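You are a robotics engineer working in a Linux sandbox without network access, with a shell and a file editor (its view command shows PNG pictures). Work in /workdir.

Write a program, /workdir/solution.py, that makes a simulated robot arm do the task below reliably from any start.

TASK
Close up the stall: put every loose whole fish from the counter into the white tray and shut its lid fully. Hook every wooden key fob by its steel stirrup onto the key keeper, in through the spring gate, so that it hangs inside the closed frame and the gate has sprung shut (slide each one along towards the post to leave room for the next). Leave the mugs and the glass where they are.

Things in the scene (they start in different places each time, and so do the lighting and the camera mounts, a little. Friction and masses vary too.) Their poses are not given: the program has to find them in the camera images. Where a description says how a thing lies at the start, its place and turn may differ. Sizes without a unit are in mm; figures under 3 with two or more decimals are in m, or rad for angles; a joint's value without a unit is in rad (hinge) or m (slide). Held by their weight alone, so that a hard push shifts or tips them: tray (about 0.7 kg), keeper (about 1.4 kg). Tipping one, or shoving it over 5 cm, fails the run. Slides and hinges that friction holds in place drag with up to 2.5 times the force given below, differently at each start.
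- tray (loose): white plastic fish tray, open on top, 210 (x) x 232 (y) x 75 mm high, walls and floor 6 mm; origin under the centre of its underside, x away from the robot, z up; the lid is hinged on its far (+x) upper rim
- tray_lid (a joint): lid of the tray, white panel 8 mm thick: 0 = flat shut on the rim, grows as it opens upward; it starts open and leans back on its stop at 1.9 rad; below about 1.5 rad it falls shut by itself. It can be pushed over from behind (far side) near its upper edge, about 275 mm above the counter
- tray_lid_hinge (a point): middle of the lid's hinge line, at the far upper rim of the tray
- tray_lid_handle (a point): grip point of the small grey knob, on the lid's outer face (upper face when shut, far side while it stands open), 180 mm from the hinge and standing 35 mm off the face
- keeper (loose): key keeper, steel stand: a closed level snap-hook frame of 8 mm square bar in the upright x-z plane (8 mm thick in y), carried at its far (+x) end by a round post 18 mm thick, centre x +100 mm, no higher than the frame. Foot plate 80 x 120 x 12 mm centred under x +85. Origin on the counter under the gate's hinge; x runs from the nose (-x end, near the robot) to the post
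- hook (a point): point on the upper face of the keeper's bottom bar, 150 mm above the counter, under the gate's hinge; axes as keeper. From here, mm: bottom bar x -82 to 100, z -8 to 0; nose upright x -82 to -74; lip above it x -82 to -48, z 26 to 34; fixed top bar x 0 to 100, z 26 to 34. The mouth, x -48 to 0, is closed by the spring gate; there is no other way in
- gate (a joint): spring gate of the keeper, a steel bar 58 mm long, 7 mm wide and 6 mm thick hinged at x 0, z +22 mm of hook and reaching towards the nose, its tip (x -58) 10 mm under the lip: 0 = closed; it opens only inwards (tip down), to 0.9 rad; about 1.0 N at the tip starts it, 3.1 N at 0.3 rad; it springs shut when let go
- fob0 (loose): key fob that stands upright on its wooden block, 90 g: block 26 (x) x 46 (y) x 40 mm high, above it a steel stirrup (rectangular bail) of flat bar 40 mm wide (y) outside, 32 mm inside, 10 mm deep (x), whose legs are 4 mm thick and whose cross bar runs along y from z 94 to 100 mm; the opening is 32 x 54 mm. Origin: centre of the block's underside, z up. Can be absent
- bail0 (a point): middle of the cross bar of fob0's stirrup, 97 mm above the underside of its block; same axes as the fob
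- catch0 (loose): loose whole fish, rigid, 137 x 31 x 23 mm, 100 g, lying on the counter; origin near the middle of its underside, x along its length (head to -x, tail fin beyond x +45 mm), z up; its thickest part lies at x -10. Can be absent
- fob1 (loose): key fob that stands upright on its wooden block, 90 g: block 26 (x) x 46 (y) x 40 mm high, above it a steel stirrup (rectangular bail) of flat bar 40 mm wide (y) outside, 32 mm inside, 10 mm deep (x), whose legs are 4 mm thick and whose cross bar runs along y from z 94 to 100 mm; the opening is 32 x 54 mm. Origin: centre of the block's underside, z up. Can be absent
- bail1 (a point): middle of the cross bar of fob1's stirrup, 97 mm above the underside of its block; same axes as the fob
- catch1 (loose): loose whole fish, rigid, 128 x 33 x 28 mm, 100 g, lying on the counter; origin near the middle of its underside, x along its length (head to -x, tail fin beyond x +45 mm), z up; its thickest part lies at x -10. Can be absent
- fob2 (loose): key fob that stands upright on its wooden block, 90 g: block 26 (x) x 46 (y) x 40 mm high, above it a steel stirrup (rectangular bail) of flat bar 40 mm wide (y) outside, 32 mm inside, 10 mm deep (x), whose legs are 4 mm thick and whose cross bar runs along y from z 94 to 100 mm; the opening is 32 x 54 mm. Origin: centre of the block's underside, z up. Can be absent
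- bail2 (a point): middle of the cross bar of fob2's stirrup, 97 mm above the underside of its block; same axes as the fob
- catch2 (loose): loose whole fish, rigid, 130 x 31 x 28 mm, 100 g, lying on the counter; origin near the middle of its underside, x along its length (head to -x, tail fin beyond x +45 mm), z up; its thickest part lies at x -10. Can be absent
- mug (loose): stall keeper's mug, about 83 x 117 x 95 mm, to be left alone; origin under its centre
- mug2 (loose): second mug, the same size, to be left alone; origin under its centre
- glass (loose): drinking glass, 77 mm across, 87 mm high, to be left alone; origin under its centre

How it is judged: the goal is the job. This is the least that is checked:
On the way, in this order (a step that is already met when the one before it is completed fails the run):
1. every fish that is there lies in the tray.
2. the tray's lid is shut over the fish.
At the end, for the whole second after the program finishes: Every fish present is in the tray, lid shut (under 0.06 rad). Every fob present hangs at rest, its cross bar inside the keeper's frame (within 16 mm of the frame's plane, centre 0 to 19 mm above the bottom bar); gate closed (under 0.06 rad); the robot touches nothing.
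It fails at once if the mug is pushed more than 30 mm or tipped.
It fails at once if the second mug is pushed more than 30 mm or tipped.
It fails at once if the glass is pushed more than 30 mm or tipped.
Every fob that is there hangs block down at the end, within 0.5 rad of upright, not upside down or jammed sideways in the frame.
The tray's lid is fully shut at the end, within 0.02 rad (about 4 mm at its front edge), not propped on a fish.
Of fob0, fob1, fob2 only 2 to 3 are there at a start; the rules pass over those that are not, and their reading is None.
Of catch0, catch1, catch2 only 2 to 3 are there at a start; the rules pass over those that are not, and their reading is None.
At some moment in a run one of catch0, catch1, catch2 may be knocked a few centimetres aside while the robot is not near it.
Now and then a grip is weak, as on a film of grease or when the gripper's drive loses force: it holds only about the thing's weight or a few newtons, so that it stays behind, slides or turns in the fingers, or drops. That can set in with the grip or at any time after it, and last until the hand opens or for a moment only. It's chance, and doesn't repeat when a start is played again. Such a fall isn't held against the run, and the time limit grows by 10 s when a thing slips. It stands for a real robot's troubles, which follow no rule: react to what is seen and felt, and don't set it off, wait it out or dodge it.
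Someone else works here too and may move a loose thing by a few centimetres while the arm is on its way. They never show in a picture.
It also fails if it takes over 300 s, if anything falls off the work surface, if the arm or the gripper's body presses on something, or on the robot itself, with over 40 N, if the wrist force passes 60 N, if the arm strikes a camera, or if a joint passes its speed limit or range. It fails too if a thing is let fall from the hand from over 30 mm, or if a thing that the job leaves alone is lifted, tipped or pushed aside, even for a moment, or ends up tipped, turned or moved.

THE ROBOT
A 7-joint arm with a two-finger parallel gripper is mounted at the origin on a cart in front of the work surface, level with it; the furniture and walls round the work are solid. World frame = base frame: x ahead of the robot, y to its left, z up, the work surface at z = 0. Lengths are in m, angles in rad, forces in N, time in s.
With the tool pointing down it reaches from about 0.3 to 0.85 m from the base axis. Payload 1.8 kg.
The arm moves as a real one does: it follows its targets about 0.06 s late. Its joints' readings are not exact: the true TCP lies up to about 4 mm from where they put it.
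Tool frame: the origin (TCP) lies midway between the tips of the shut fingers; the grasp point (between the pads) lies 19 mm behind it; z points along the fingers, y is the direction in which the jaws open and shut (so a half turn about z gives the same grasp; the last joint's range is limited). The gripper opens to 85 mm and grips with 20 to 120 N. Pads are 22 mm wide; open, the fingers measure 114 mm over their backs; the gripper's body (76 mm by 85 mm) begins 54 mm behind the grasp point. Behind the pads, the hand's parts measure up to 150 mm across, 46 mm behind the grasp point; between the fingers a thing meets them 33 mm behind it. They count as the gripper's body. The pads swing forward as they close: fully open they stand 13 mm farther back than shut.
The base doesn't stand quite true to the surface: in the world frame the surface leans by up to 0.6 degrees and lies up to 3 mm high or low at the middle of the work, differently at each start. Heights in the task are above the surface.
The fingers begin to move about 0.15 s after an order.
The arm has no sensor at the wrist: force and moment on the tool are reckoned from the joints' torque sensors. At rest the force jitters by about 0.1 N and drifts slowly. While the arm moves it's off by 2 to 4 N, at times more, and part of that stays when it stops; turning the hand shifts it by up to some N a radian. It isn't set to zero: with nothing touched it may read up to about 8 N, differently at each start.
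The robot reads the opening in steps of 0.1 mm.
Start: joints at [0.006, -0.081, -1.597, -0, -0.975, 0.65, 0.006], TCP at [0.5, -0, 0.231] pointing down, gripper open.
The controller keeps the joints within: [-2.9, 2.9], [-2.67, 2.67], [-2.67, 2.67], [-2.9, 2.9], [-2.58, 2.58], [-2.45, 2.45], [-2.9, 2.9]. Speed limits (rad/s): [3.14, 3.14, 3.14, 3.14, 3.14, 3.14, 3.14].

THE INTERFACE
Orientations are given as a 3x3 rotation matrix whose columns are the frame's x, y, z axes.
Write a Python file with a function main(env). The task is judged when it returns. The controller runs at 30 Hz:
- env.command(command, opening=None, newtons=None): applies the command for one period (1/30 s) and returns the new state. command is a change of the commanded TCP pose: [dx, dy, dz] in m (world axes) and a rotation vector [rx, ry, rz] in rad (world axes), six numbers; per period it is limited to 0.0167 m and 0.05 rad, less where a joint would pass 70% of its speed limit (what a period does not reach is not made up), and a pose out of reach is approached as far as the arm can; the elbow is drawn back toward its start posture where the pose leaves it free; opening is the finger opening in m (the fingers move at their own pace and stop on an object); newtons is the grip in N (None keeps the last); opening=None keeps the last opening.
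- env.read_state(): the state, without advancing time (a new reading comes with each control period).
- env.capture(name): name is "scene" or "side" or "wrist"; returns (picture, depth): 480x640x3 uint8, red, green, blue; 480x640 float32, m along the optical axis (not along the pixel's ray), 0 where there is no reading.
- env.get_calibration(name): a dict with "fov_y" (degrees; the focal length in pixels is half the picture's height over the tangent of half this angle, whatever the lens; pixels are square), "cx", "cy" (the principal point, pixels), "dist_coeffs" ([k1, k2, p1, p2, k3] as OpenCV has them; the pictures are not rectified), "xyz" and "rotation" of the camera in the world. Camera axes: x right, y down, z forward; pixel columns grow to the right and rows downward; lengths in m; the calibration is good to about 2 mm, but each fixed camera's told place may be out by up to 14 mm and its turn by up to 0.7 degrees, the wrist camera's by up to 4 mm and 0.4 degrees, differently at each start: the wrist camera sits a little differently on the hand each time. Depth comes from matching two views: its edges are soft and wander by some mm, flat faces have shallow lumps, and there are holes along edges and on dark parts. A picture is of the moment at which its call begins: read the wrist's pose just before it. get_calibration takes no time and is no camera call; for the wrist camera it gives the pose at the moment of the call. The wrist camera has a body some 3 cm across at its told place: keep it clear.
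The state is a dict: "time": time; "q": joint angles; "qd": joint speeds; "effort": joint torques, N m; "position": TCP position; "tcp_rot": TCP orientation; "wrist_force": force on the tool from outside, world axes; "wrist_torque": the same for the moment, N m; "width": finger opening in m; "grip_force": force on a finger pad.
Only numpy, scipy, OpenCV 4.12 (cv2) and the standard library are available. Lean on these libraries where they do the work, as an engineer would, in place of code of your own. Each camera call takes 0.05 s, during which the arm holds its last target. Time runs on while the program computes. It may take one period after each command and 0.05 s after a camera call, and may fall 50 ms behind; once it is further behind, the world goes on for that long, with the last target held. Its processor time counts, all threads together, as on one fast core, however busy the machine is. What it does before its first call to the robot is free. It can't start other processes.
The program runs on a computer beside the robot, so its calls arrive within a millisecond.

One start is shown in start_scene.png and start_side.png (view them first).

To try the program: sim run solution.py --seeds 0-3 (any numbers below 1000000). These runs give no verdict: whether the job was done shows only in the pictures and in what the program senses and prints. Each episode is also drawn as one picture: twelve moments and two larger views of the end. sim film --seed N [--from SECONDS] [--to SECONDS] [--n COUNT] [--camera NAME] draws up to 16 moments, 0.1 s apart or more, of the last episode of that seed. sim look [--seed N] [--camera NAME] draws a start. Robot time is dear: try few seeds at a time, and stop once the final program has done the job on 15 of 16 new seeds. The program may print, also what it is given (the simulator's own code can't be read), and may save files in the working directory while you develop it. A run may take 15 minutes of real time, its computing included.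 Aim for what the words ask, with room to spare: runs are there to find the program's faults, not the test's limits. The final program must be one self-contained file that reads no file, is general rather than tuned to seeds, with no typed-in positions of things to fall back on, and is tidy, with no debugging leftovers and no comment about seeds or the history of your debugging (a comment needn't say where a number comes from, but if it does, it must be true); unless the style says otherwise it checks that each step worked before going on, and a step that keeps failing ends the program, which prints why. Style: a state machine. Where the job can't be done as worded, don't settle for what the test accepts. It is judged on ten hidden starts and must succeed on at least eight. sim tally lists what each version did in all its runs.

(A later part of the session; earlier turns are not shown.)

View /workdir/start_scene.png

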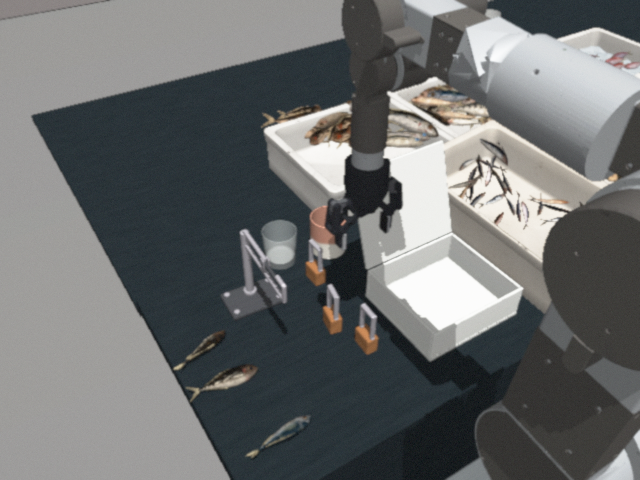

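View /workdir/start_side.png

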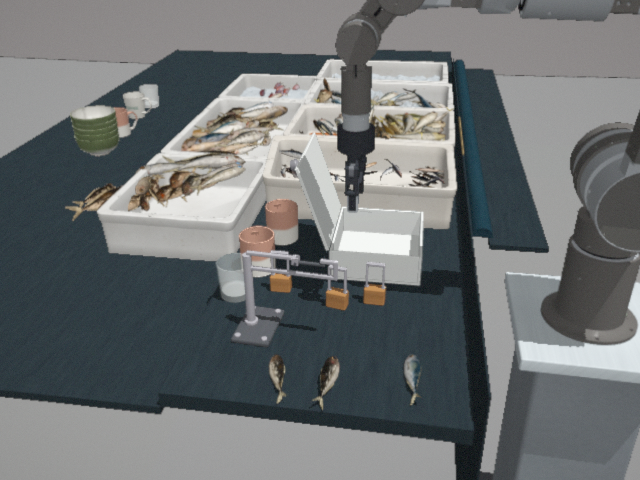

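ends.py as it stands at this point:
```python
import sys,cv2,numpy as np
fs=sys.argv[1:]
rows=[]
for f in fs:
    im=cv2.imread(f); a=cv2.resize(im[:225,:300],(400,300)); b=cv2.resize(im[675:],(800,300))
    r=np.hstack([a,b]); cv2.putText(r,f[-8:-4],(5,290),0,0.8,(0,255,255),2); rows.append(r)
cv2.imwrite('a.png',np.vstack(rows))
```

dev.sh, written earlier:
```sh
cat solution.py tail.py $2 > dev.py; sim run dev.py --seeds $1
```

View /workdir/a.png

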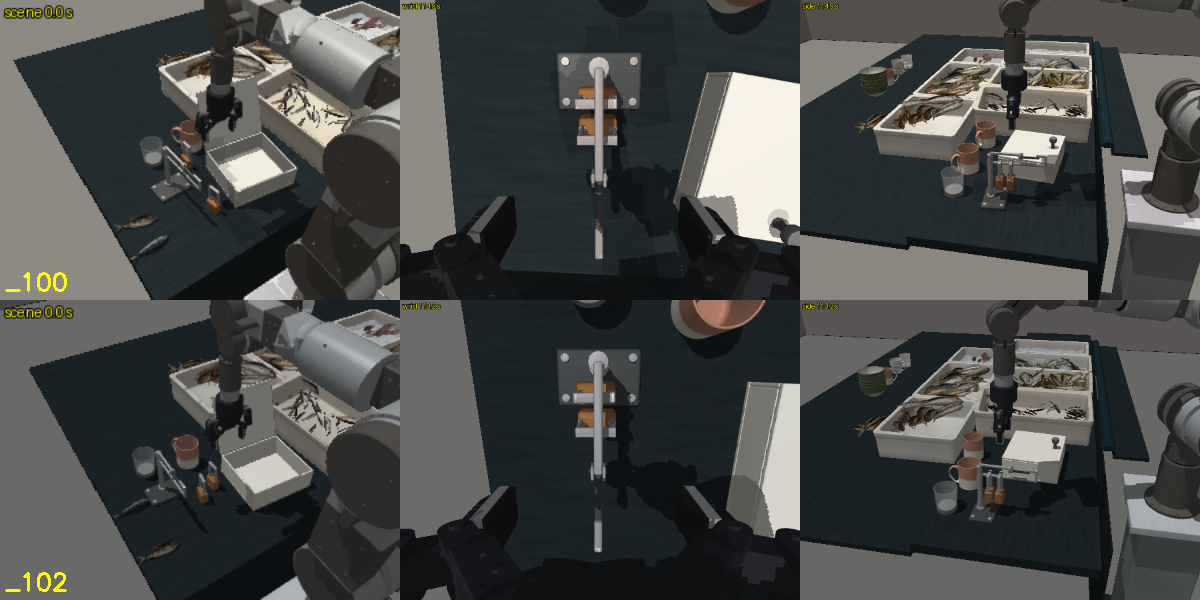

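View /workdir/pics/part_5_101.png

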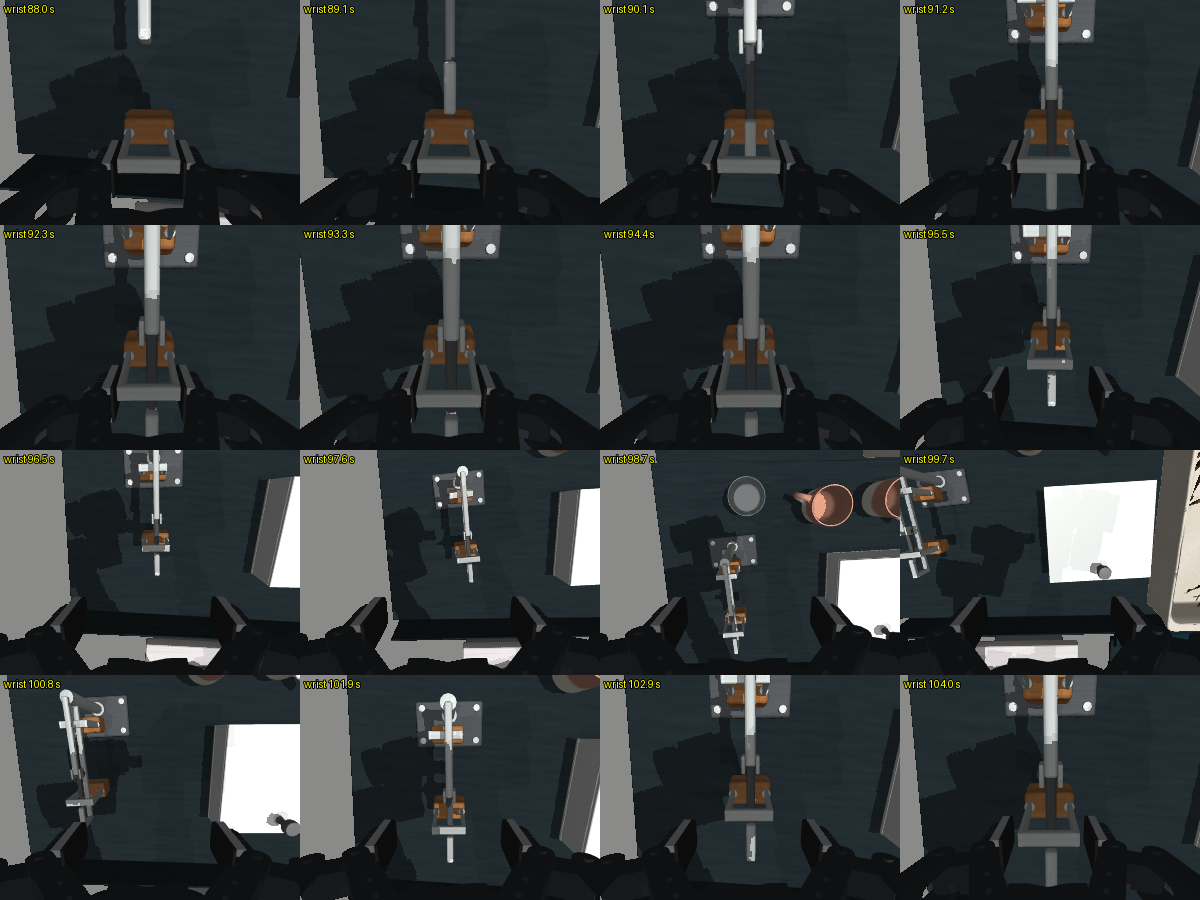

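```bash
cd /workdir && sim run solution.py --seeds 104-107 > f2.txt; cat f2.txt; python3 ends.py $(grep -o '/workdir/pics/film[^ ]*png' f2.txt); sim tally | tail -1
```

View /workdir/a.png

```text
seed 104: ran (145.5 s, 5.33 s of it while the program computed)
  peaks (forces smoothed over 0.04 s; joint_speed as a share of its limit): {'wrist_N': 5.48, 'joint_speed': 0.58}; upsets: ['catch0 knocked at 31.0 s']
  printed:
    Done: 3 fish under the shut lid, 3 fobs on the keeper.
seed 105: ran (120.33 s, 3.68 s of it while the program computed)
  peaks (forces smoothed over 0.04 s; joint_speed as a share of its limit): {'wrist_N': 5.85, 'joint_speed': 0.49}; upsets: ['catch0 was moved 29 mm at 8.3 s', 'catch0 knocked at 31.1 s']
  printed:
    77 s, PICK_FOB: the fob has shifted in the fingers
    Done: 2 fish under the shut lid, 2 fobs on the keeper.
seed 106: ran (124.77 s, 4.28 s of it while the program computed)
  peaks (forces smoothed over 0.04 s; joint_speed as a share of its limit): {'wrist_N': 5.08, 'joint_speed': 0.45}; upsets: ['catch0 knocked at 48.1 s']
  printed:
    Done: 3 fish under the shut lid, 2 fobs on the keeper.
seed 107: ran (130.38 s, 4.62 s of it while the program computed)
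  peaks (forces smoothed over 0.04 s; joint_speed as a share of its limit): {'wrist_N': 5.3, 'joint_speed': 0.47}; upsets: ['catch1 knocked at 58.9 s']
  printed:
    Done: 3 fish under the shut lid, 2 fobs on the keeper.
seed 104 drawn, picture: /workdir/pics/film_42_104.png
seed 105 drawn, picture: /workdir/pics/film_42_105.png
seed 106 drawn, picture: /workdir/pics/film_42_106.png
seed 107 drawn, picture: /workdir/pics/film_42_107.png
4 run
version 10, solution.py as it stands: 8 runs, on seeds 100-107; peak wrist force 6 N, highest fall 20 mm, largest shift of a thing to be left alone 0 mm
```

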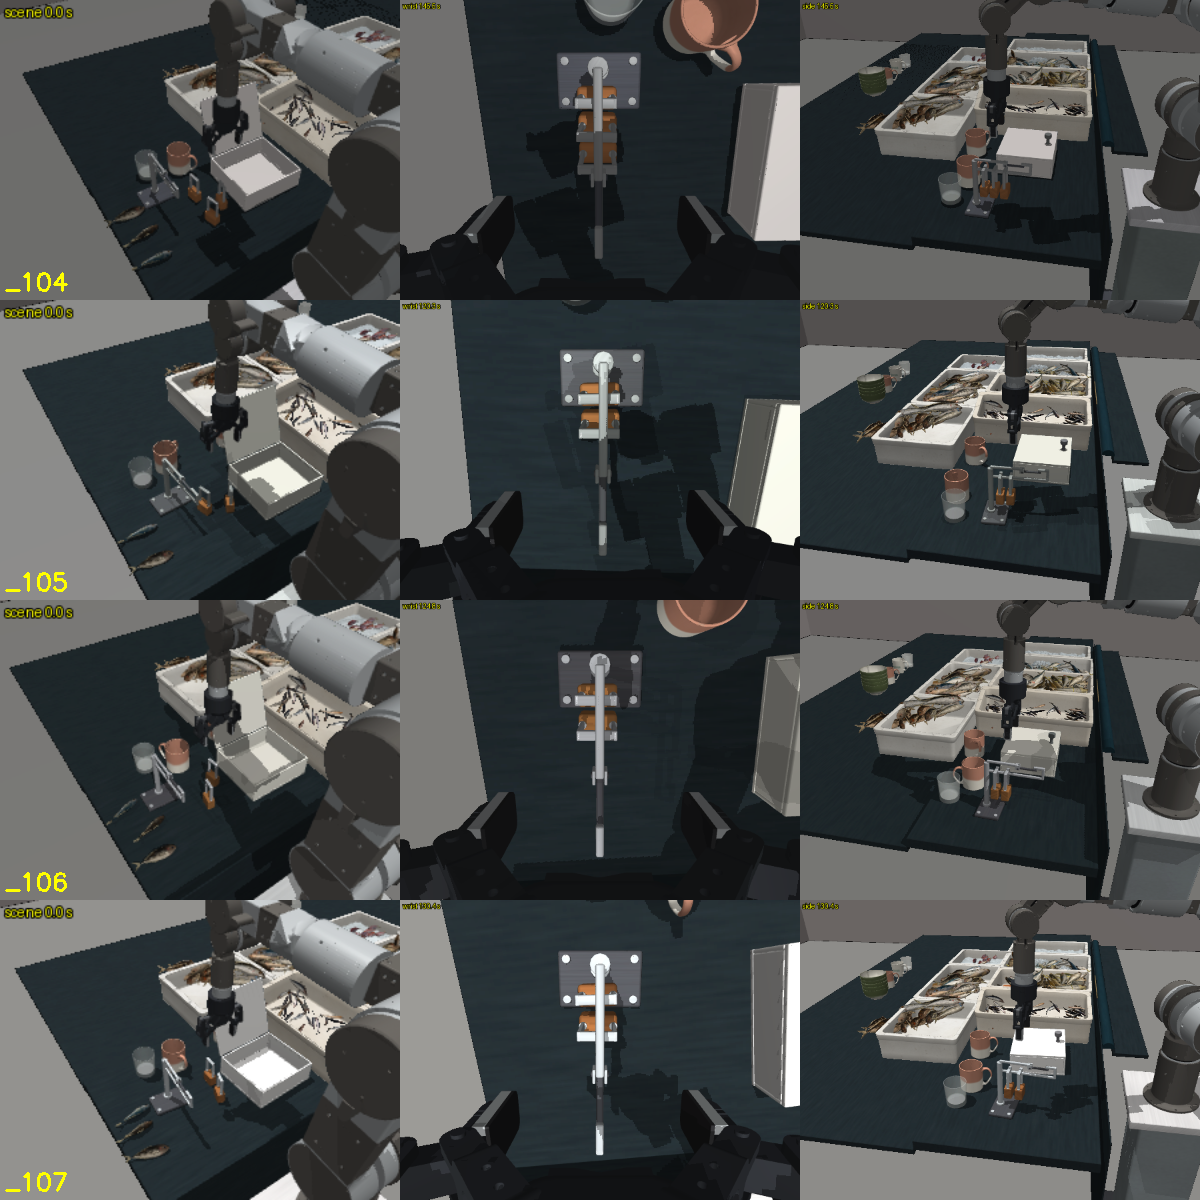

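```bash
cd /workdir && sim run solution.py --seeds 108-111 > f3.txt; cat f3.txt; python3 ends.py $(grep -o '/workdir/pics/film[^ ]*png' f3.txt); sim tally | tail -1
```

View /workdir/a.png

```text
seed 108: ran (122.36 s, 4.36 s of it while the program computed)
  peaks (forces smoothed over 0.04 s; joint_speed as a share of its limit): {'wrist_N': 4.79, 'joint_speed': 0.45}; upsets: ['catch0 was moved 27 mm at 8.1 s', 'catch1 knocked at 57.6 s']
  printed:
    Done: 3 fish under the shut lid, 2 fobs on the keeper.
seed 109: stopped at 60.67 s: the arm or the gripper's body pressed on something with over 40 N (gripper body/arm wrist3 on tray_lid_c3) (60.67 s, 3.54 s of it while the program computed)
  peaks (forces smoothed over 0.04 s; joint_speed as a share of its limit): {'wrist_N': 40.18, 'joint_speed': 0.61}
seed 110: ran (161.19 s, 4.44 s of it while the program computed)
  peaks (forces smoothed over 0.04 s; joint_speed as a share of its limit): {'wrist_N': 9.89, 'joint_speed': 0.6}; upsets: ['catch1 knocked at 52.9 s']
  printed:
    125 s, HANG_FOB: the keeper is not where it was seen
    134 s, SURVEY: the keeper is not to be seen
    140 s, SURVEY: the keeper is not to be seen
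    145 s, SURVEY: the keeper is not to be seen
    151 s, SURVEY: the keeper is not to be seen
    156 s, SURVEY: the keeper is not to be seen
    Stopped: SURVEY keeps failing: the keeper is not to be seen.
seed 111: ran (128.17 s, 4.97 s of it while the program computed)
  peaks (forces smoothed over 0.04 s; joint_speed as a share of its limit): {'wrist_N': 6.17, 'joint_speed': 0.48}; upsets: ['catch0 knocked at 13.7 s']
  printed:
    Done: 3 fish under the shut lid, 2 fobs on the keeper.
seed 108 drawn, picture: /workdir/pics/film_46_108.png
seed 109 drawn, picture: /workdir/pics/film_46_109.png
seed 110 drawn, picture: /workdir/pics/film_46_110.png
seed 111 drawn, picture: /workdir/pics/film_46_111.png
4 run
version 10, solution.py as it stands: 12 runs, on seeds 100-111; peak wrist force 40 N, highest fall 20 mm, largest shift of a thing to be left alone 191 mm
```

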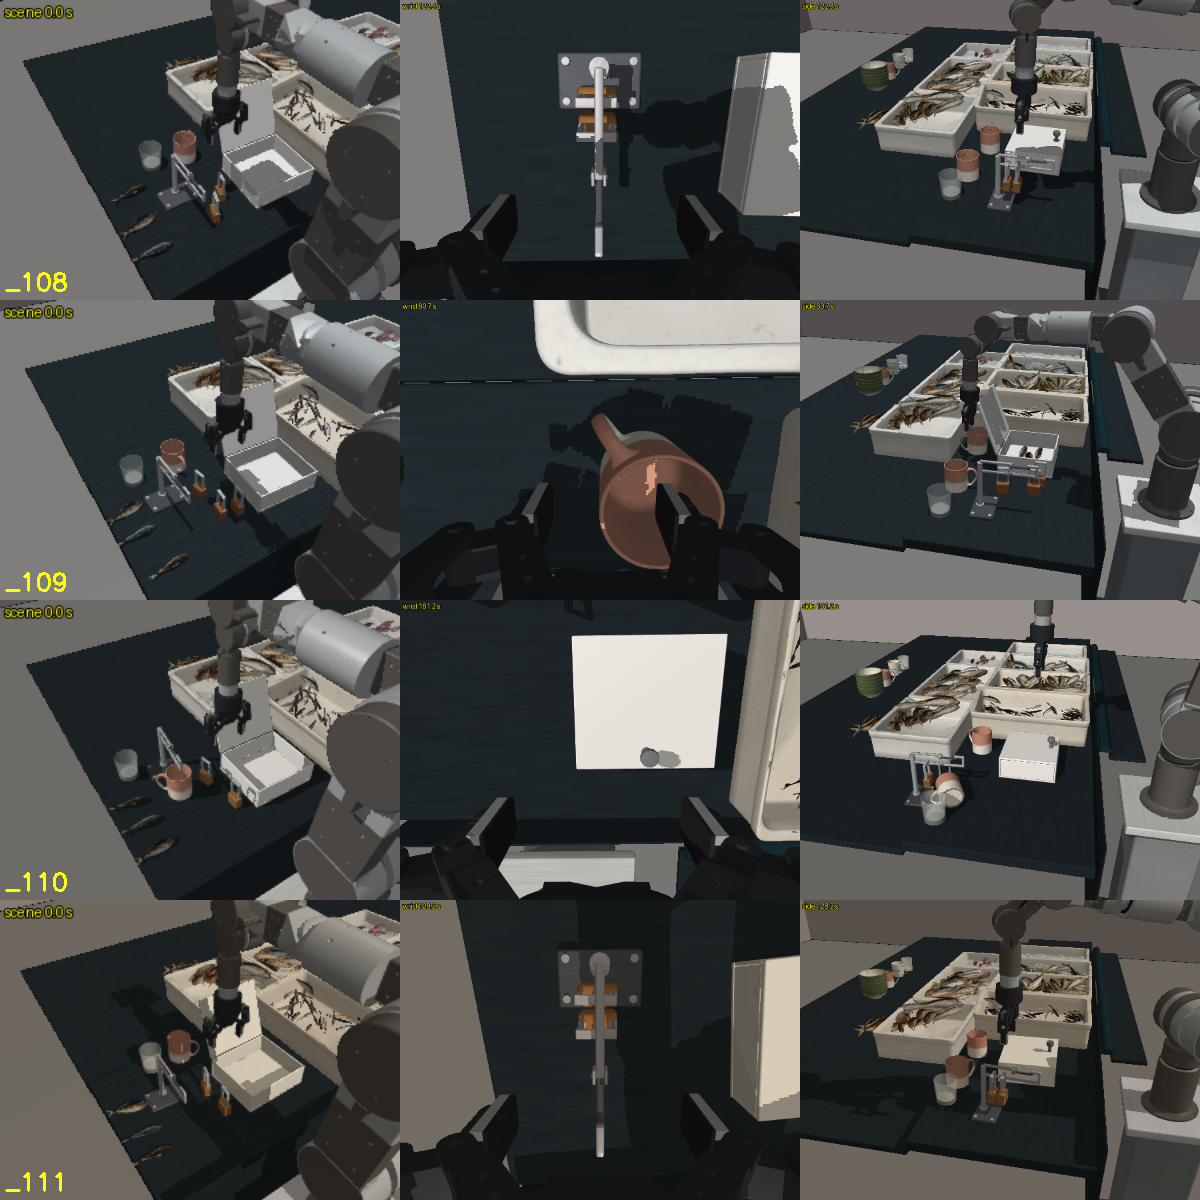

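View /workdir/pics/film_46_109.png

View /workdir/pics/film_46_110.png

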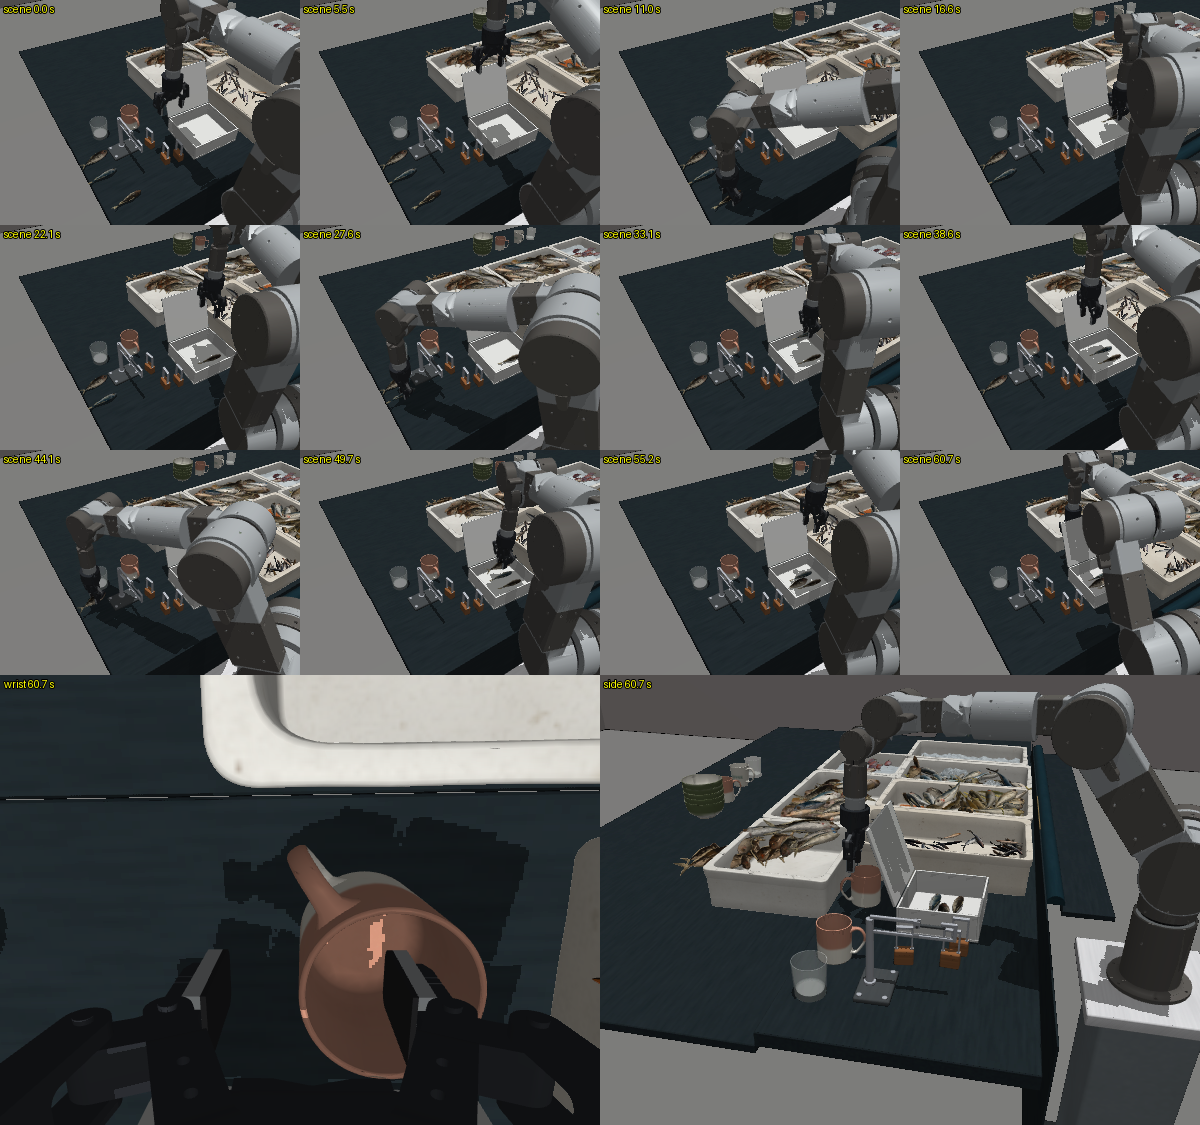

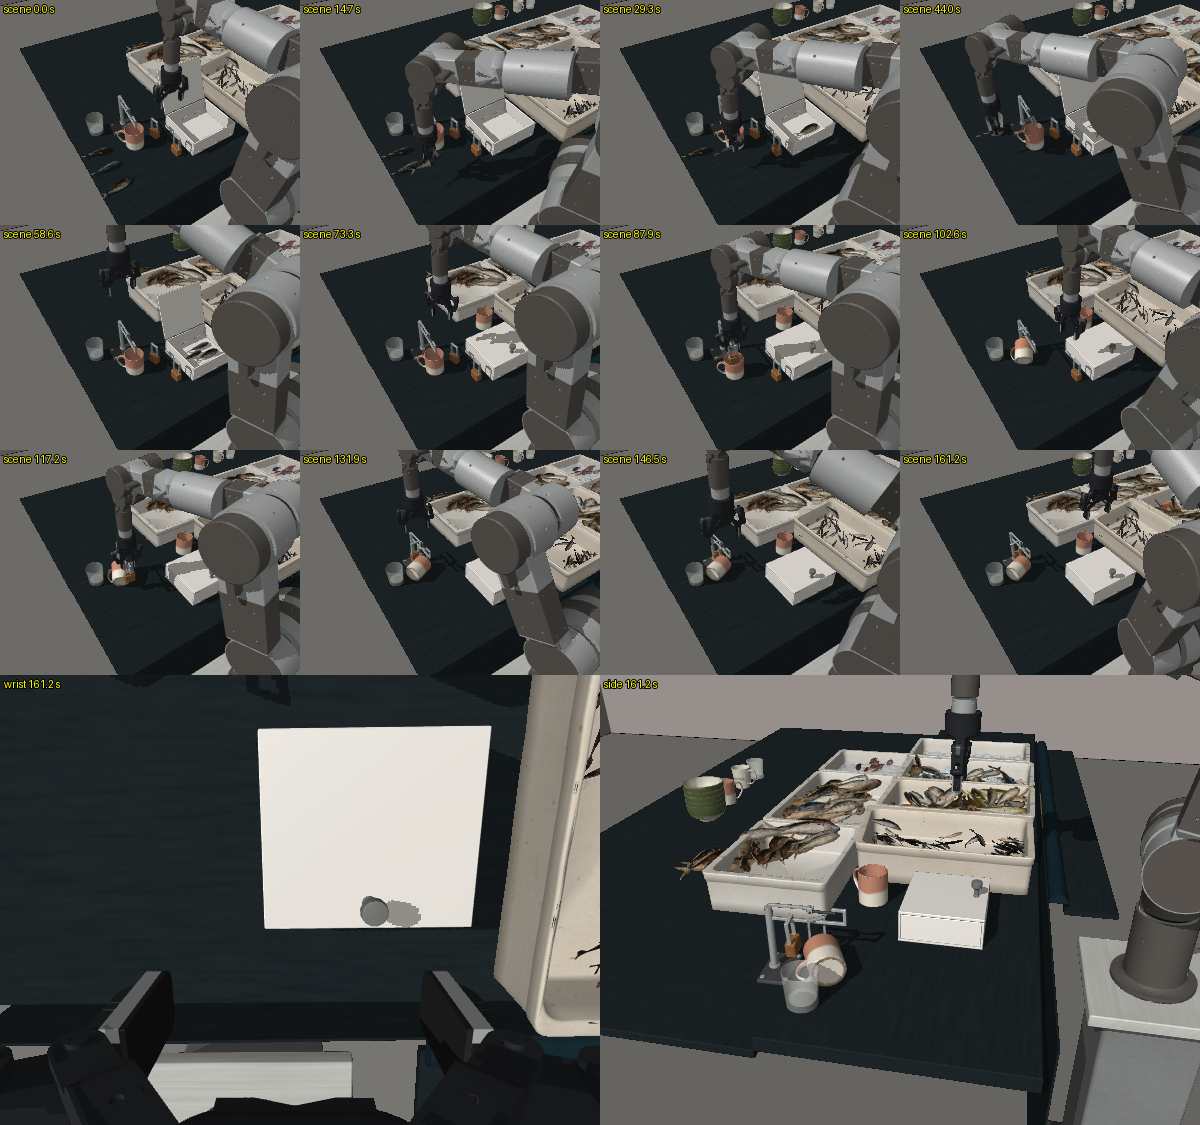

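```bash
cd /workdir && for c in scene side wrist; do sim look --seed 110 --camera $c; cp pics/look_110.png pics/l110_$c.png 2>/dev/null; done; ls -t pics | head -5; sim film --seed 110 --from 83 --to 98 --n 16 --camera side; cat off.py
```

```text
picture: /workdir/pics/look_8.png
picture: /workdir/pics/look_9.png
picture: /workdir/pics/look_10.png
look_10.png
look_9.png
look_8.png
film_46_111.png
film_46_110.png
picture: /workdir/pics/part_6_110.png
import pickle,glob,time,numpy as np,cv2
import solution as S;cv2.setNumThreads(1)
np.set_printoptions(precision=2,suppress=True,linewidth=200)
class Env:
    def __init__(s,sh): s.sh=sh;s.k=0
    def read_state(s): return s.sh[s.k]['st']
    def get_calibration(s,n): return s.sh[s.k]['c']
    def capture(s,n): return s.sh[s.k]['im'],s.sh[s.k]['d']
    def command(s,*a): pass
def draw(sc,things=()):
    H=S.height_map(sc.points);h=cv2.applyColorMap((np.clip(H/200,0,1)*255).astype('u1'),cv2.COLORMAP_TURBO)
    h[(H==0)&(sc.bare==0)]=0;h[S.cells(sc.points[sc.wood])]=(255,0,255)
    h=cv2.resize(h,None,fx=2,fy=2,interpolation=cv2.INTER_NEAREST)
    px=lambda p:tuple(int(v) for v in (p[:2]-S.MAP_ORIGIN)[::-1])
    for P in things:
        cv2.line(h,px(P.p),px(P.outward((40,0,0))),(255,255,255));cv2.circle(h,px(P.p),3,(255,255,255))
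    if sc.tray: cv2.polylines(h,[np.array([px(sc.tray.outward((a*105,b*116,0))) for a,b in((1,1),(1,-1),(-1,-1),(-1,1))])],True,(255,255,255))
    return h[::-1,::-1]
if __name__=='__main__':
  V=[]
  for f in sorted(glob.glob('d/ex2*')):
    e=Env(pickle.load(open(f,'rb')));j=S.Job(e);j.camera.calibrate();print(f,j.camera.offset)
    e.k=2;v=j.camera.look();c=v.points[v.dark&(abs(v.points[:,2])<15)];a,b,h=S.fit_plane(c[::20]);print(len(c),a*1e3,b*1e3,h)
    j.arm.level=S.Pose(S.Rotation.from_rotvec((b,-a,0)).as_matrix(),(0,0,h)).inverse()
    sc=j.scene;t=time.time()
    for e.k in range(3): sc.add(j.camera.look())
    t1=time.time();sc.find_edges();sc.tray=S.find_tray(sc.points);t2=time.time();sc.keeper=S.find_keeper(sc.points[~sc.on_lid(sc.points)])
    fi=sc.loose_fish();fo=sc.loose_fobs();t3=time.time();sp=sc.free_space();print('t',t1-t,t2-t1,t3-t2,time.time()-t3,len(sc.points))
    print('tray',sc.tray.p,sc.tray.yaw,'keeper',sc.keeper.p,sc.keeper.yaw)
    for e.k in (3,4,5):
        v=j.camera.look();k=S.find_keeper(v.points[v.in_tool[:,2]>5],sc.keeper);print('   k',k.p,k.yaw,S.gate_is_shut(v.points,k),S.bars_on_keeper(v.points,k))
    H=S.height_map(sc.points)
    for x in fi: 
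        m=S.within(x.pose.inward(sc.points),(-80,-25,5),(85,25,40));print(' fish',x.pose.p,x.pose.yaw,x.top,S.height_map(sc.points[m]).sum()*4)
    for x in fo: print(' fob',x.pose.p,x.pose.yaw,x.standing)
    V.append(draw(sc,[sc.keeper]+[x.pose for x in fi+fo]))
  cv2.imwrite('a.png',np.vstack([np.hstack(V[:2]),np.hstack(V[2:])]))
def replay(SH):
    e=Env(SH);j=S.Job(e)
    def at(k):
        e.k=k;s=SH[k];j.arm.level=S.Pose(*s['level']);j.camera.offset=s['off']
        if s['keeper']: j.scene.keeper=S.Pose(*s['keeper'])
        if s['tray']: j.scene.tray=S.Pose(*s['tray'])
        return j.camera.look()
    return j,at
def load(tag): return sum((pickle.load(open(f,'rb')) for f in sorted(glob.glob('d/r_%d_*'%tag))),[])
```

View /workdir/pics/part_6_110.png

```bash
cd /workdir && mkdir -p lk && time (for s in $(seq 200 247); do p=$(sim look --seed $s --camera scene | grep -o '/workdir.*png'); mv $p lk/$s.png; done); python3 - <<'E'
import cv2,numpy as np
ims=[]
for s in range(200,248):
    im=cv2.imread(f'lk/{s}.png'); 
    if s==200: print(im.shape)
    h,w=im.shape[:2]
    c=cv2.resize(im[int(.33*h):int(.95*h),int(.2*w):int(.85*w)],(250,180)); cv2.putText(c,str(s),(3,15),0,.5,(0,255,255),1); ims.append(c)
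cv2.imwrite('a.png',np.vstack([np.hstack(ims[i:i+6]) for i in range(0,48,6)]))
E
```

View /workdir/a.png

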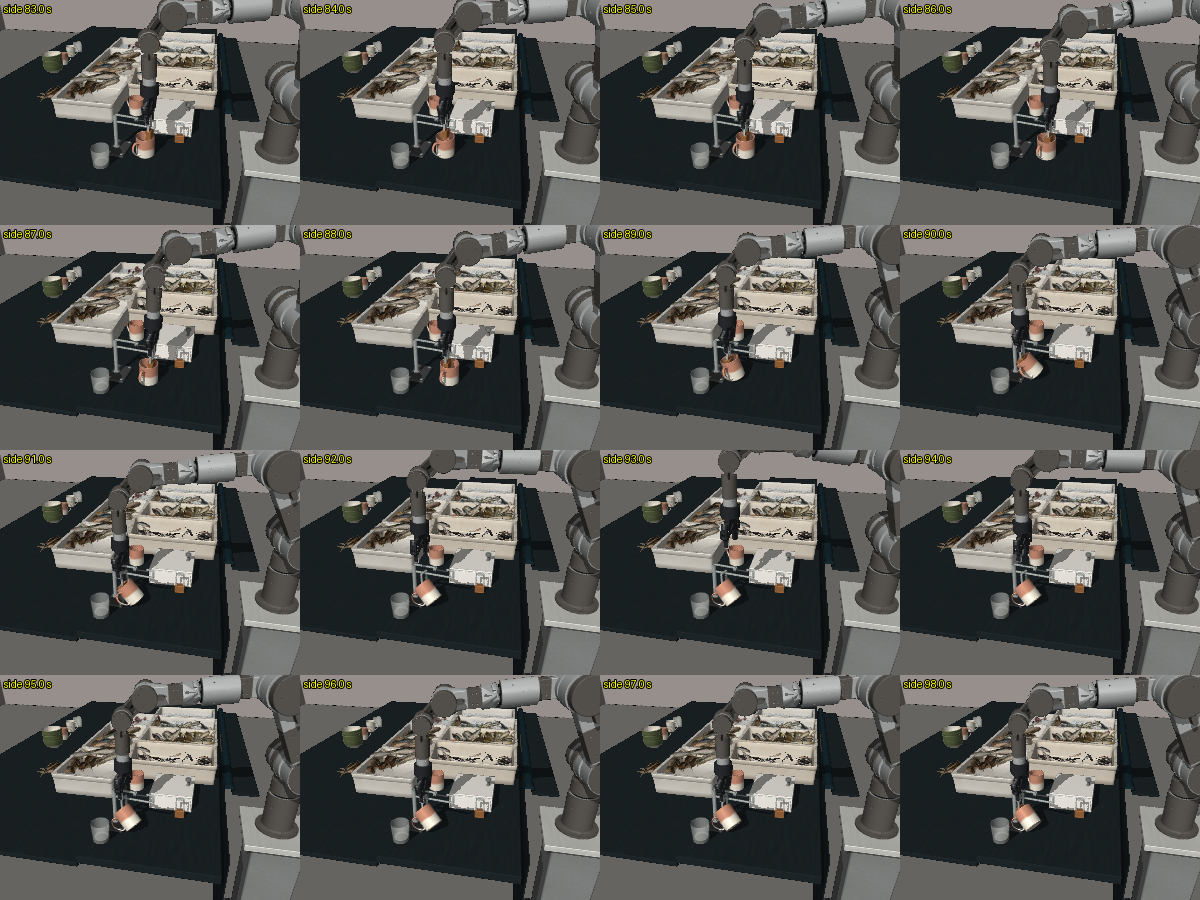

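```text
(480, 640, 3)

real	4m30.188s
user	0m2.075s
sys	0m0.588s
```

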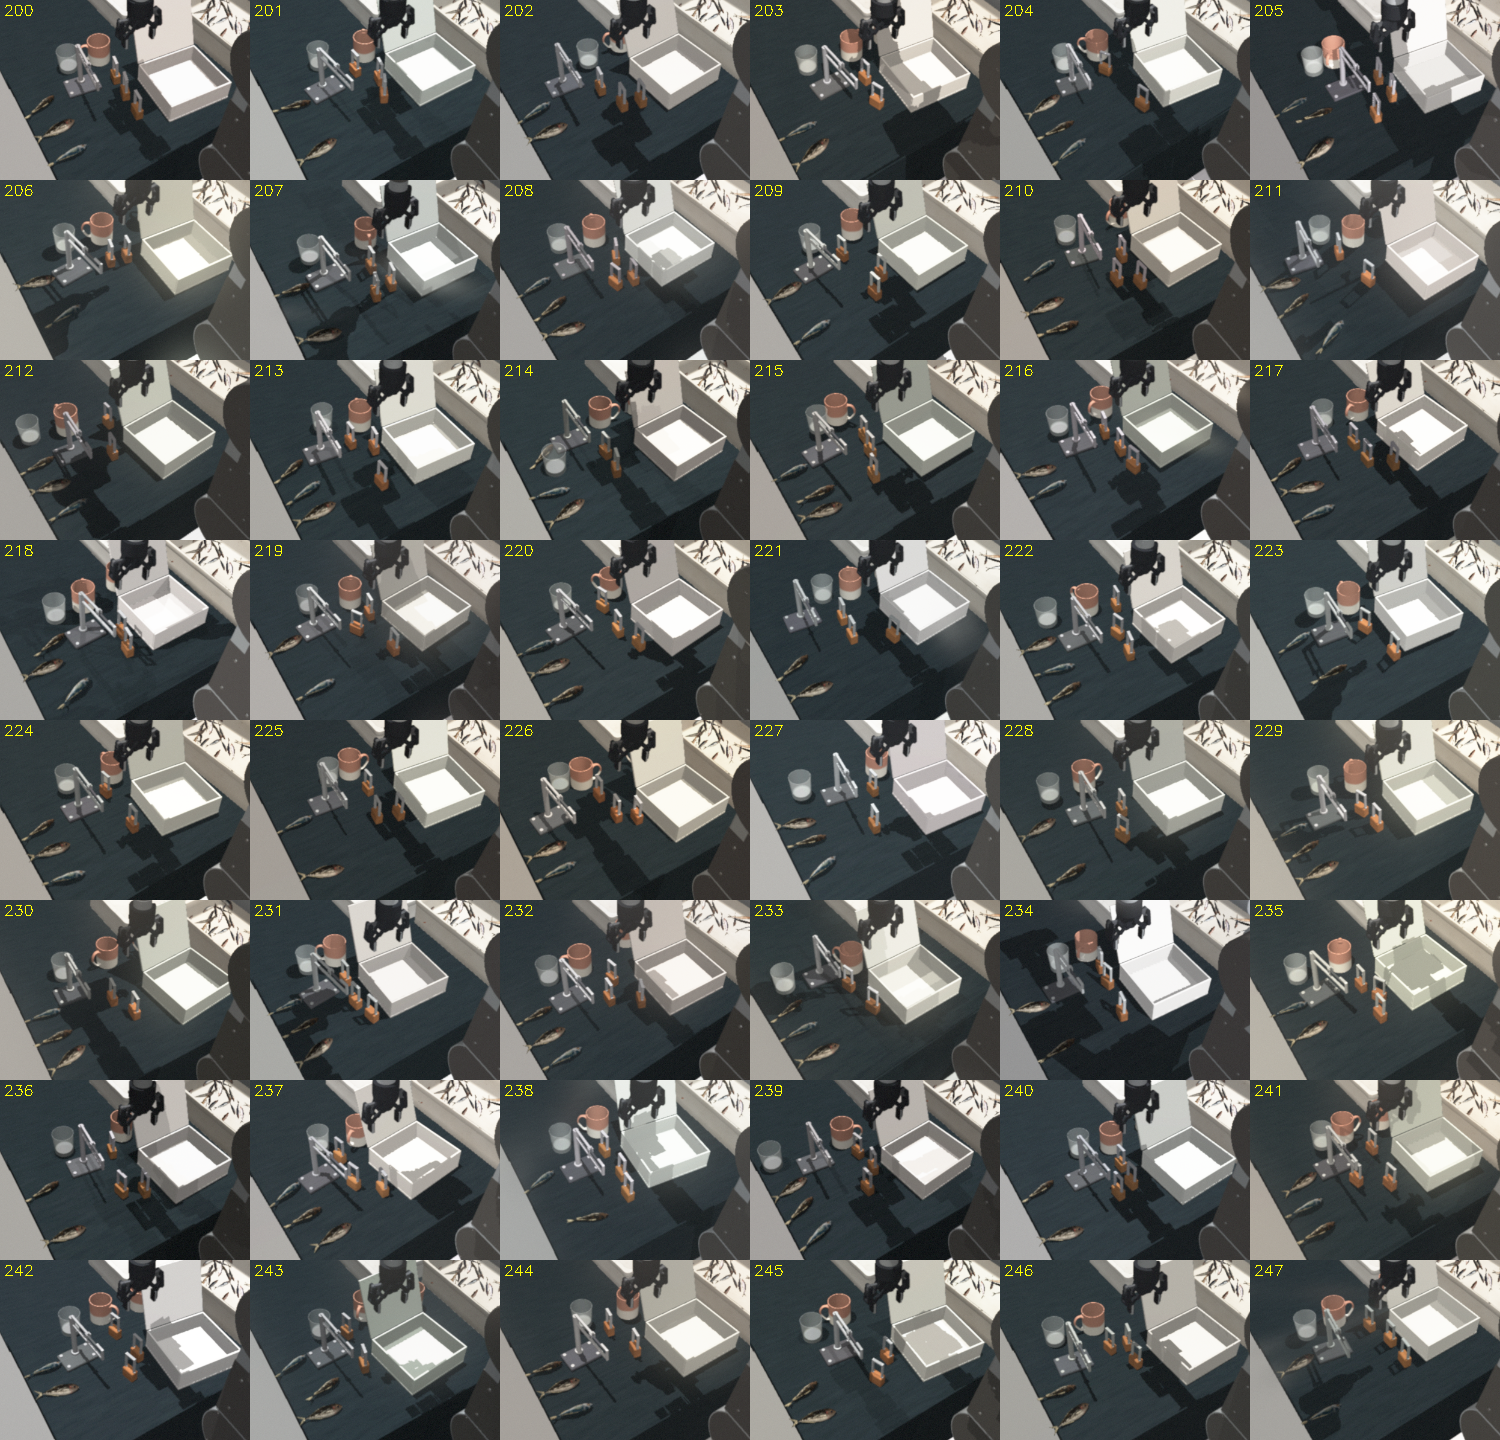

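```bash
cd /workdir && rm -f d/r_*; cat > short.py <<'E'

def SETUP(job,rec):
    ch=job.choose
    def choose():
        sc=job.scene
        if not hasattr(rec,'once'):
            rec.once=1;job.view_keeper()
            loc=sc.keeper.inward(sc.points);m=within(loc,(-130,-70,-85),(60,70,-45))&~sc.wood
            print('near',m.sum(),sc.keeper.p,sc.keeper.yaw)
            pickle.dump((sc.points,sc.wood,sc.bare,sc.keeper.R,sc.keeper.p),open('d/s_%d.pkl'%rec.tag,'wb'))
            if sc.keeper.p[0]>600: raise GiveUp('short')
        r=ch()
        if r is State.SHUT_LID or (r is State.PICK_FISH and sc.fish_in_tray()>job.fish_count-.5):
            print(job.target.pose.p,job.target.top)
            pickle.dump((sc.points,sc.wood,sc.bare,sc.keeper.R,sc.keeper.p),open('d/e_%d.pkl'%rec.tag,'wb'));raise GiveUp('short')
        return r
    job.choose=choose
E
sh dev.sh 109,110,214 short.py > o3.txt; cat o3.txt | cut -c1-200
```

```text
seed 109: ran (128.57 s, 4.78 s of it while the program computed)
  peaks (forces smoothed over 0.04 s; joint_speed as a share of its limit): {'wrist_N': 39.85, 'joint_speed': 0.47}
  printed:
    tag 36836
    0.1 #0 calibrate 
    2.5 #3 survey 
    near 0 [520.38 160.55 149.23] 0.01945634208589835
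    7.6 #7 choose [372.13 249.4    0.  ] 22.806517
    7.7 #7 pick_fish [374.41 255.14  49.    -1.43   0.  ] 24.9 None
    13.7 #9 stow_fish 0.9
    22.9 #11 choose [515.75 292.04   0.  ] 24.124666
    23.0 #11 pick_fish [516.83 291.14  49.    -1.49   0.  ] 26.8 None
    29.1 #13 stow_fish 1.82
    38.8 #15 choose [619.76 285.87   0.  ] 24.516558
    38.9 #15 pick_fish [619.34 283.4   49.    -1.33   0.  ] 26.6 None
    45.0 #17 stow_fish 2.89
    55.8 #19 choose [ 739.55 -184.83    0.  ] 46.624966
    56 s, PICK_FISH: the arm did not get to its target
    63.9 #19 recover 
    65.3 #19 survey 
    72 s, CHOOSE: a fish is neither in the tray nor on the counter
    72.2 #22 recover 
    73.6 #22 survey 
    77 s, CHOOSE: a fish is neither in the tray nor on the counter
    77.6 #25 recover 
    78.9 #25 survey 
    83 s, CHOOSE: a fish is neither in the tray nor on the counter
    82.9 #28 recover 
    84.3 #28 survey 
    88.2 #31 choose [ 742.75 -184.98    0.  ] 48.757042
    88 s, PICK_FISH: the thing is no longer where it was seen
    91.1 #32 recover 
    92.4 #32 survey 
    98 s, CHOOSE: a fish is neither in the tray nor on the counter
    98.2 #35 recover 
    99.5 #35 survey 
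    103.5 #38 choose [ 741.04 -185.1     0.  ] 49.619755
    104 s, PICK_FISH: the thing is no longer where it was seen
    106.2 #39 recover 
    107.6 #39 survey 
    113.3 #42 choose [ 735.26 -184.71    0.  ] 45.79929
    113 s, PICK_FISH: the thing is no longer where it was seen
    116.7 #43 recover 
    118.1 #43 survey 
    123.8 #46 choose [ 734.51 -185.45    0.  ] 45.557434
    124 s, PICK_FISH: the thing is no longer where it was seen
    Stopped: PICK_FISH keeps failing: the thing is no longer where it was seen.
    dips []
    real 307 captures 47 36
seed 110: ran (8.98 s)
  peaks (forces smoothed over 0.04 s; joint_speed as a share of its limit): {'wrist_N': 2.54, 'joint_speed': 0.2}
  printed:
    tag 35334
    0.0 #0 calibrate 
    2.4 #3 survey 
    near 2629 [616.2  127.73 148.05] -0.10690637415011146
    Stopped at CHOOSE: short.
    dips []
    real 24 captures 7 8
seed 214: ran (9.02 s, 0.07 s of it while the program computed)
  peaks (forces smoothed over 0.04 s; joint_speed as a share of its limit): {'wrist_N': 1.76, 'joint_speed': 0.2}
  printed:
    tag 35376
    0.0 #0 calibrate 
    2.4 #3 survey 
    near 273 [602.67 153.04 149.54] -0.0020093478030430846
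    Stopped at CHOOSE: short.
    dips []
    real 25 captures 7 9
seed 109 drawn, picture: /workdir/pics/film_49_109.png
seed 110 drawn, picture: /workdir/pics/film_49_110.png
seed 214 drawn, picture: /workdir/pics/film_49_214.png
3 run
```

```bash
cd /workdir && cat > t5.py <<'E'
from off import *
V=[]
for tag in (36836,35334,35376):
    SH=load(tag);j,at=replay(SH);sc=j.scene
    for k in (3,4,5,6): sc.add(at(k))
    sc.find_edges();fi=sc.loose_fish();print(tag,[(f.pose.p,round(f.pose.yaw,2),round(f.top)) for f in fi], sc.tray.p)
    V.append(draw(sc,[sc.keeper]+[f.pose for f in fi])[50:650,100:800])
    if tag==36836: V.append(cv2.resize(np.vstack([SH[4]['im'],SH[5]['im']])[:,:,::-1],(700,600)))
cv2.imwrite('a.png',np.vstack([np.hstack(V[:2]),np.hstack(V[2:])]))
E
python3 t5.py
```

View /workdir/a.png

```text
36836 [(array([ 739.55, -184.83,    0.  ]), np.float64(-0.13), 47), (array([619.31, 279.17,   0.  ]), np.float64(1.79), 24), (array([514.9 , 288.77,   0.  ]), np.float64(1.66), 23), (array([372.13, 249.4 ,   0.  ]), np.float64(1.73), 23)] [ 496.33 -188.15    0.  ]
35334 [(array([612.51, 280.5 ,   0.  ]), np.float64(1.47), 22), (array([518.44, 276.44,   0.  ]), np.float64(1.57), 22), (array([419.11, 281.72,   0.  ]), np.float64(1.68), 23)] [ 491.93 -163.93    0.  ]
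35376 [(array([668.2, 251.7,   0. ]), np.float64(2.17), 23), (array([496.86, 288.47,   0.  ]), np.float64(1.38), 25), (array([422.44, 273.05,   0.  ]), np.float64(1.8), 24)] [ 470.09 -171.9     0.  ]
```

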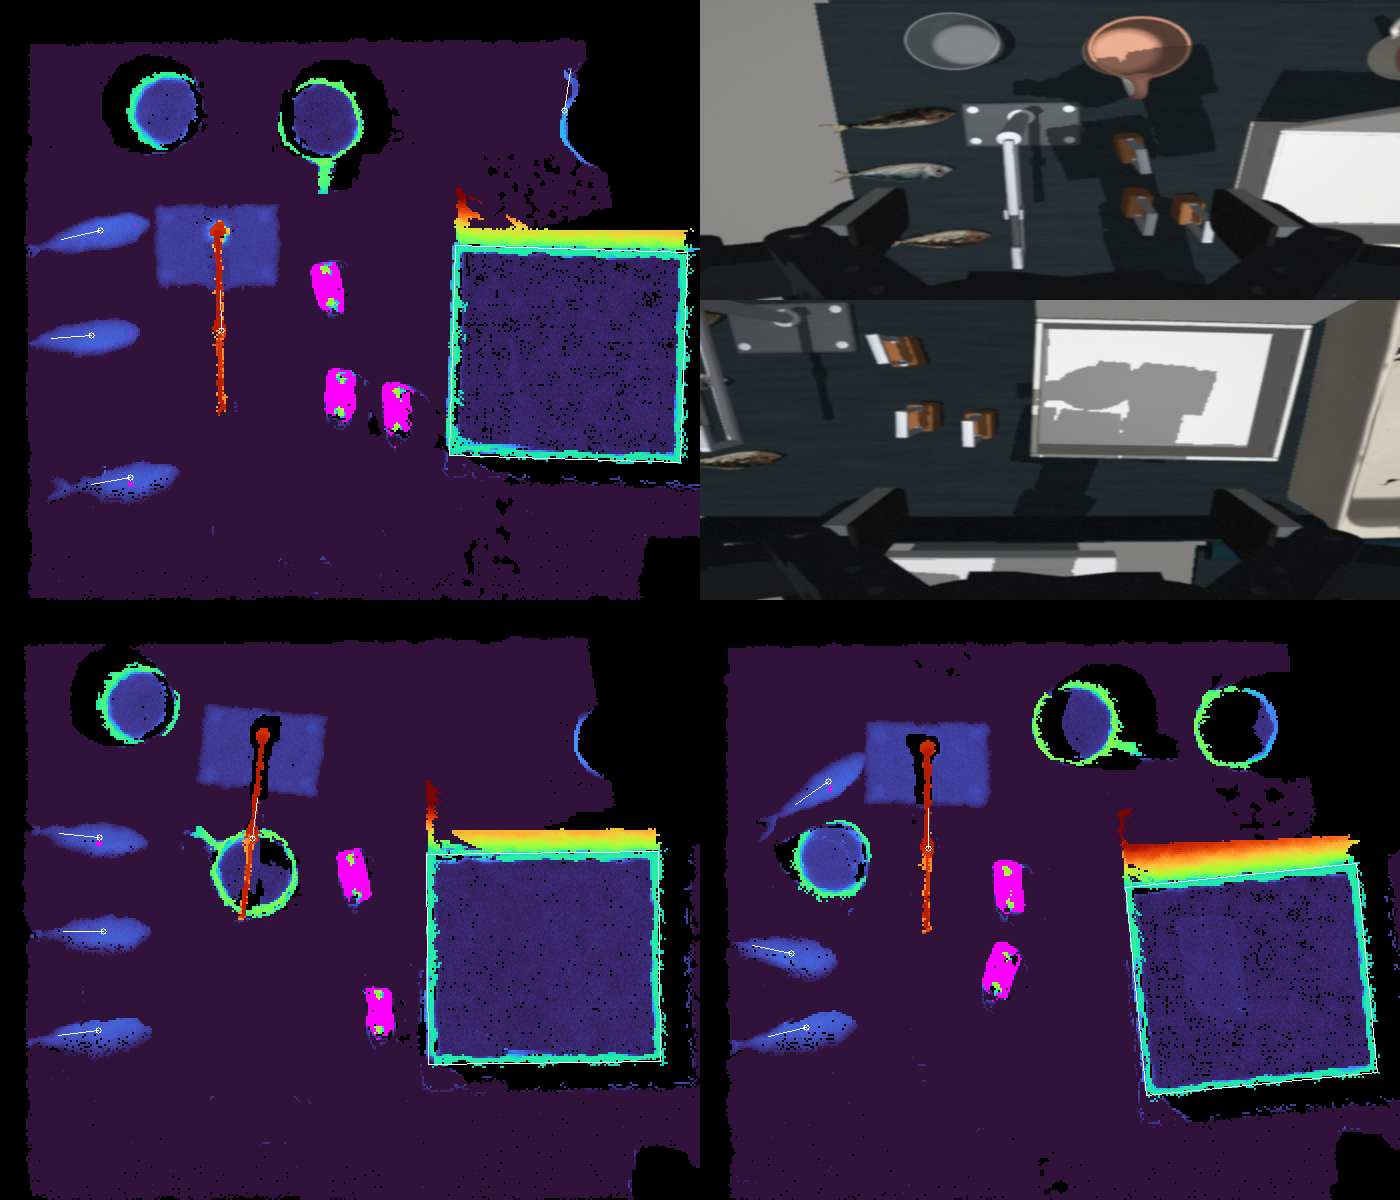

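```bash
cd /workdir && cp solution.py keep/v10.py; ls keep d | head -30; cat > t6.py <<'E'
from off import *
import re
src=open('solution.py').read()
def ff(points,bare):
    heights = cv2.morphologyEx(S.height_map(points), cv2.MORPH_CLOSE, np.ones((2, 2)))
    heights[cv2.dilate((heights > 53).astype(np.uint8), np.ones((7, 7))) > 0] = 0
    labels,n = S.ndimage.label(S.ndimage.binary_opening(heights > 11))
    for k in range(1,n+1):
        b=labels==k
        if b.sum()*4<=450: continue
        xy,z=S.places(b),heights[b];p=S.upright(*np.average(xy,0,z),0,S.main_axis(xy,z));l,w,_=np.ptp(p.inward(np.c_[xy,z]),axis=0)
        ring = (cv2.dilate(b.astype(np.uint8), np.ones((21, 21))) > 0) & ~b
        if bare[ring].mean()>.2: print('    ',p.p[:2].round(),'area',b.sum()*4,'len',round(l),'w',round(w),'mean w',round(b.sum()*4/l,1),'ring',bare[ring].mean().round(2),'top',z.max().round())
    return []
S.find_fish=ff
for tag in (36836,35334,35376):
    SH=load(tag);j,at=replay(SH);sc=j.scene
    for k in (3,4,5): sc.add(at(k))
    sc.find_edges();print(tag);sc.loose_fish()
    if tag==36836:
        for k in (7,11,15): sc.add(at(k));print(' after',k);sc.loose_fish()
    else:
        sc.add(at(6));loc=sc.keeper.inward(sc.points);m=S.within(loc,(-100,-130,-75),(40,130,-48))&~sc.wood&(loc[:,1]>-60);print(' cup x',S.ends(loc[m,0]),'y',S.ends(loc[m,1]),'z',S.ends(loc[m,2]+150))
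E
python3 t6.py
```

```text
d:
ex1_202730.pkl
ex2_33440.pkl
ex2_34827.pkl
ex2_36738.pkl
ex2_36740.pkl
l_33440.npy
l_34606.npy
l_34792.npy
l_35334.npy
l_35376.npy
l_35410.npy
l_35771.npy
l_36222.npy
l_36738.npy
l_36836.npy
l_37102.npy
l_37342.npy
l_37459.npy
l_37767.npy
r_35334_000.pkl
r_35376_000.pkl
r_36836_000.pkl
r_36836_025.pkl
s_35334.pkl
s_35376.pkl
s_36836.pkl

keep:
pre_tidy.py
36836
Traceback (most recent call last):
  File "/workdir/t6.py", line 19, in <module>
    sc.find_edges();print(tag);sc.loose_fish()
                               ~~~~~~~~~~~~~^^
  File "/workdir/solution.py", line 755, in loose_fish
    low = ~(self.on_frame(self.points) | self.on_foot(self.points) | self.over_tray(self.points, 8))
            ~~~~~~~~~~~~~^^^^^^^^^^^^^
  File "/workdir/solution.py", line 730, in on_frame
    local = self.keeper.inward(points)
            ^^^^^^^^^^^^^^^^^^
AttributeError: 'NoneType' object has no attribute 'inward'
```

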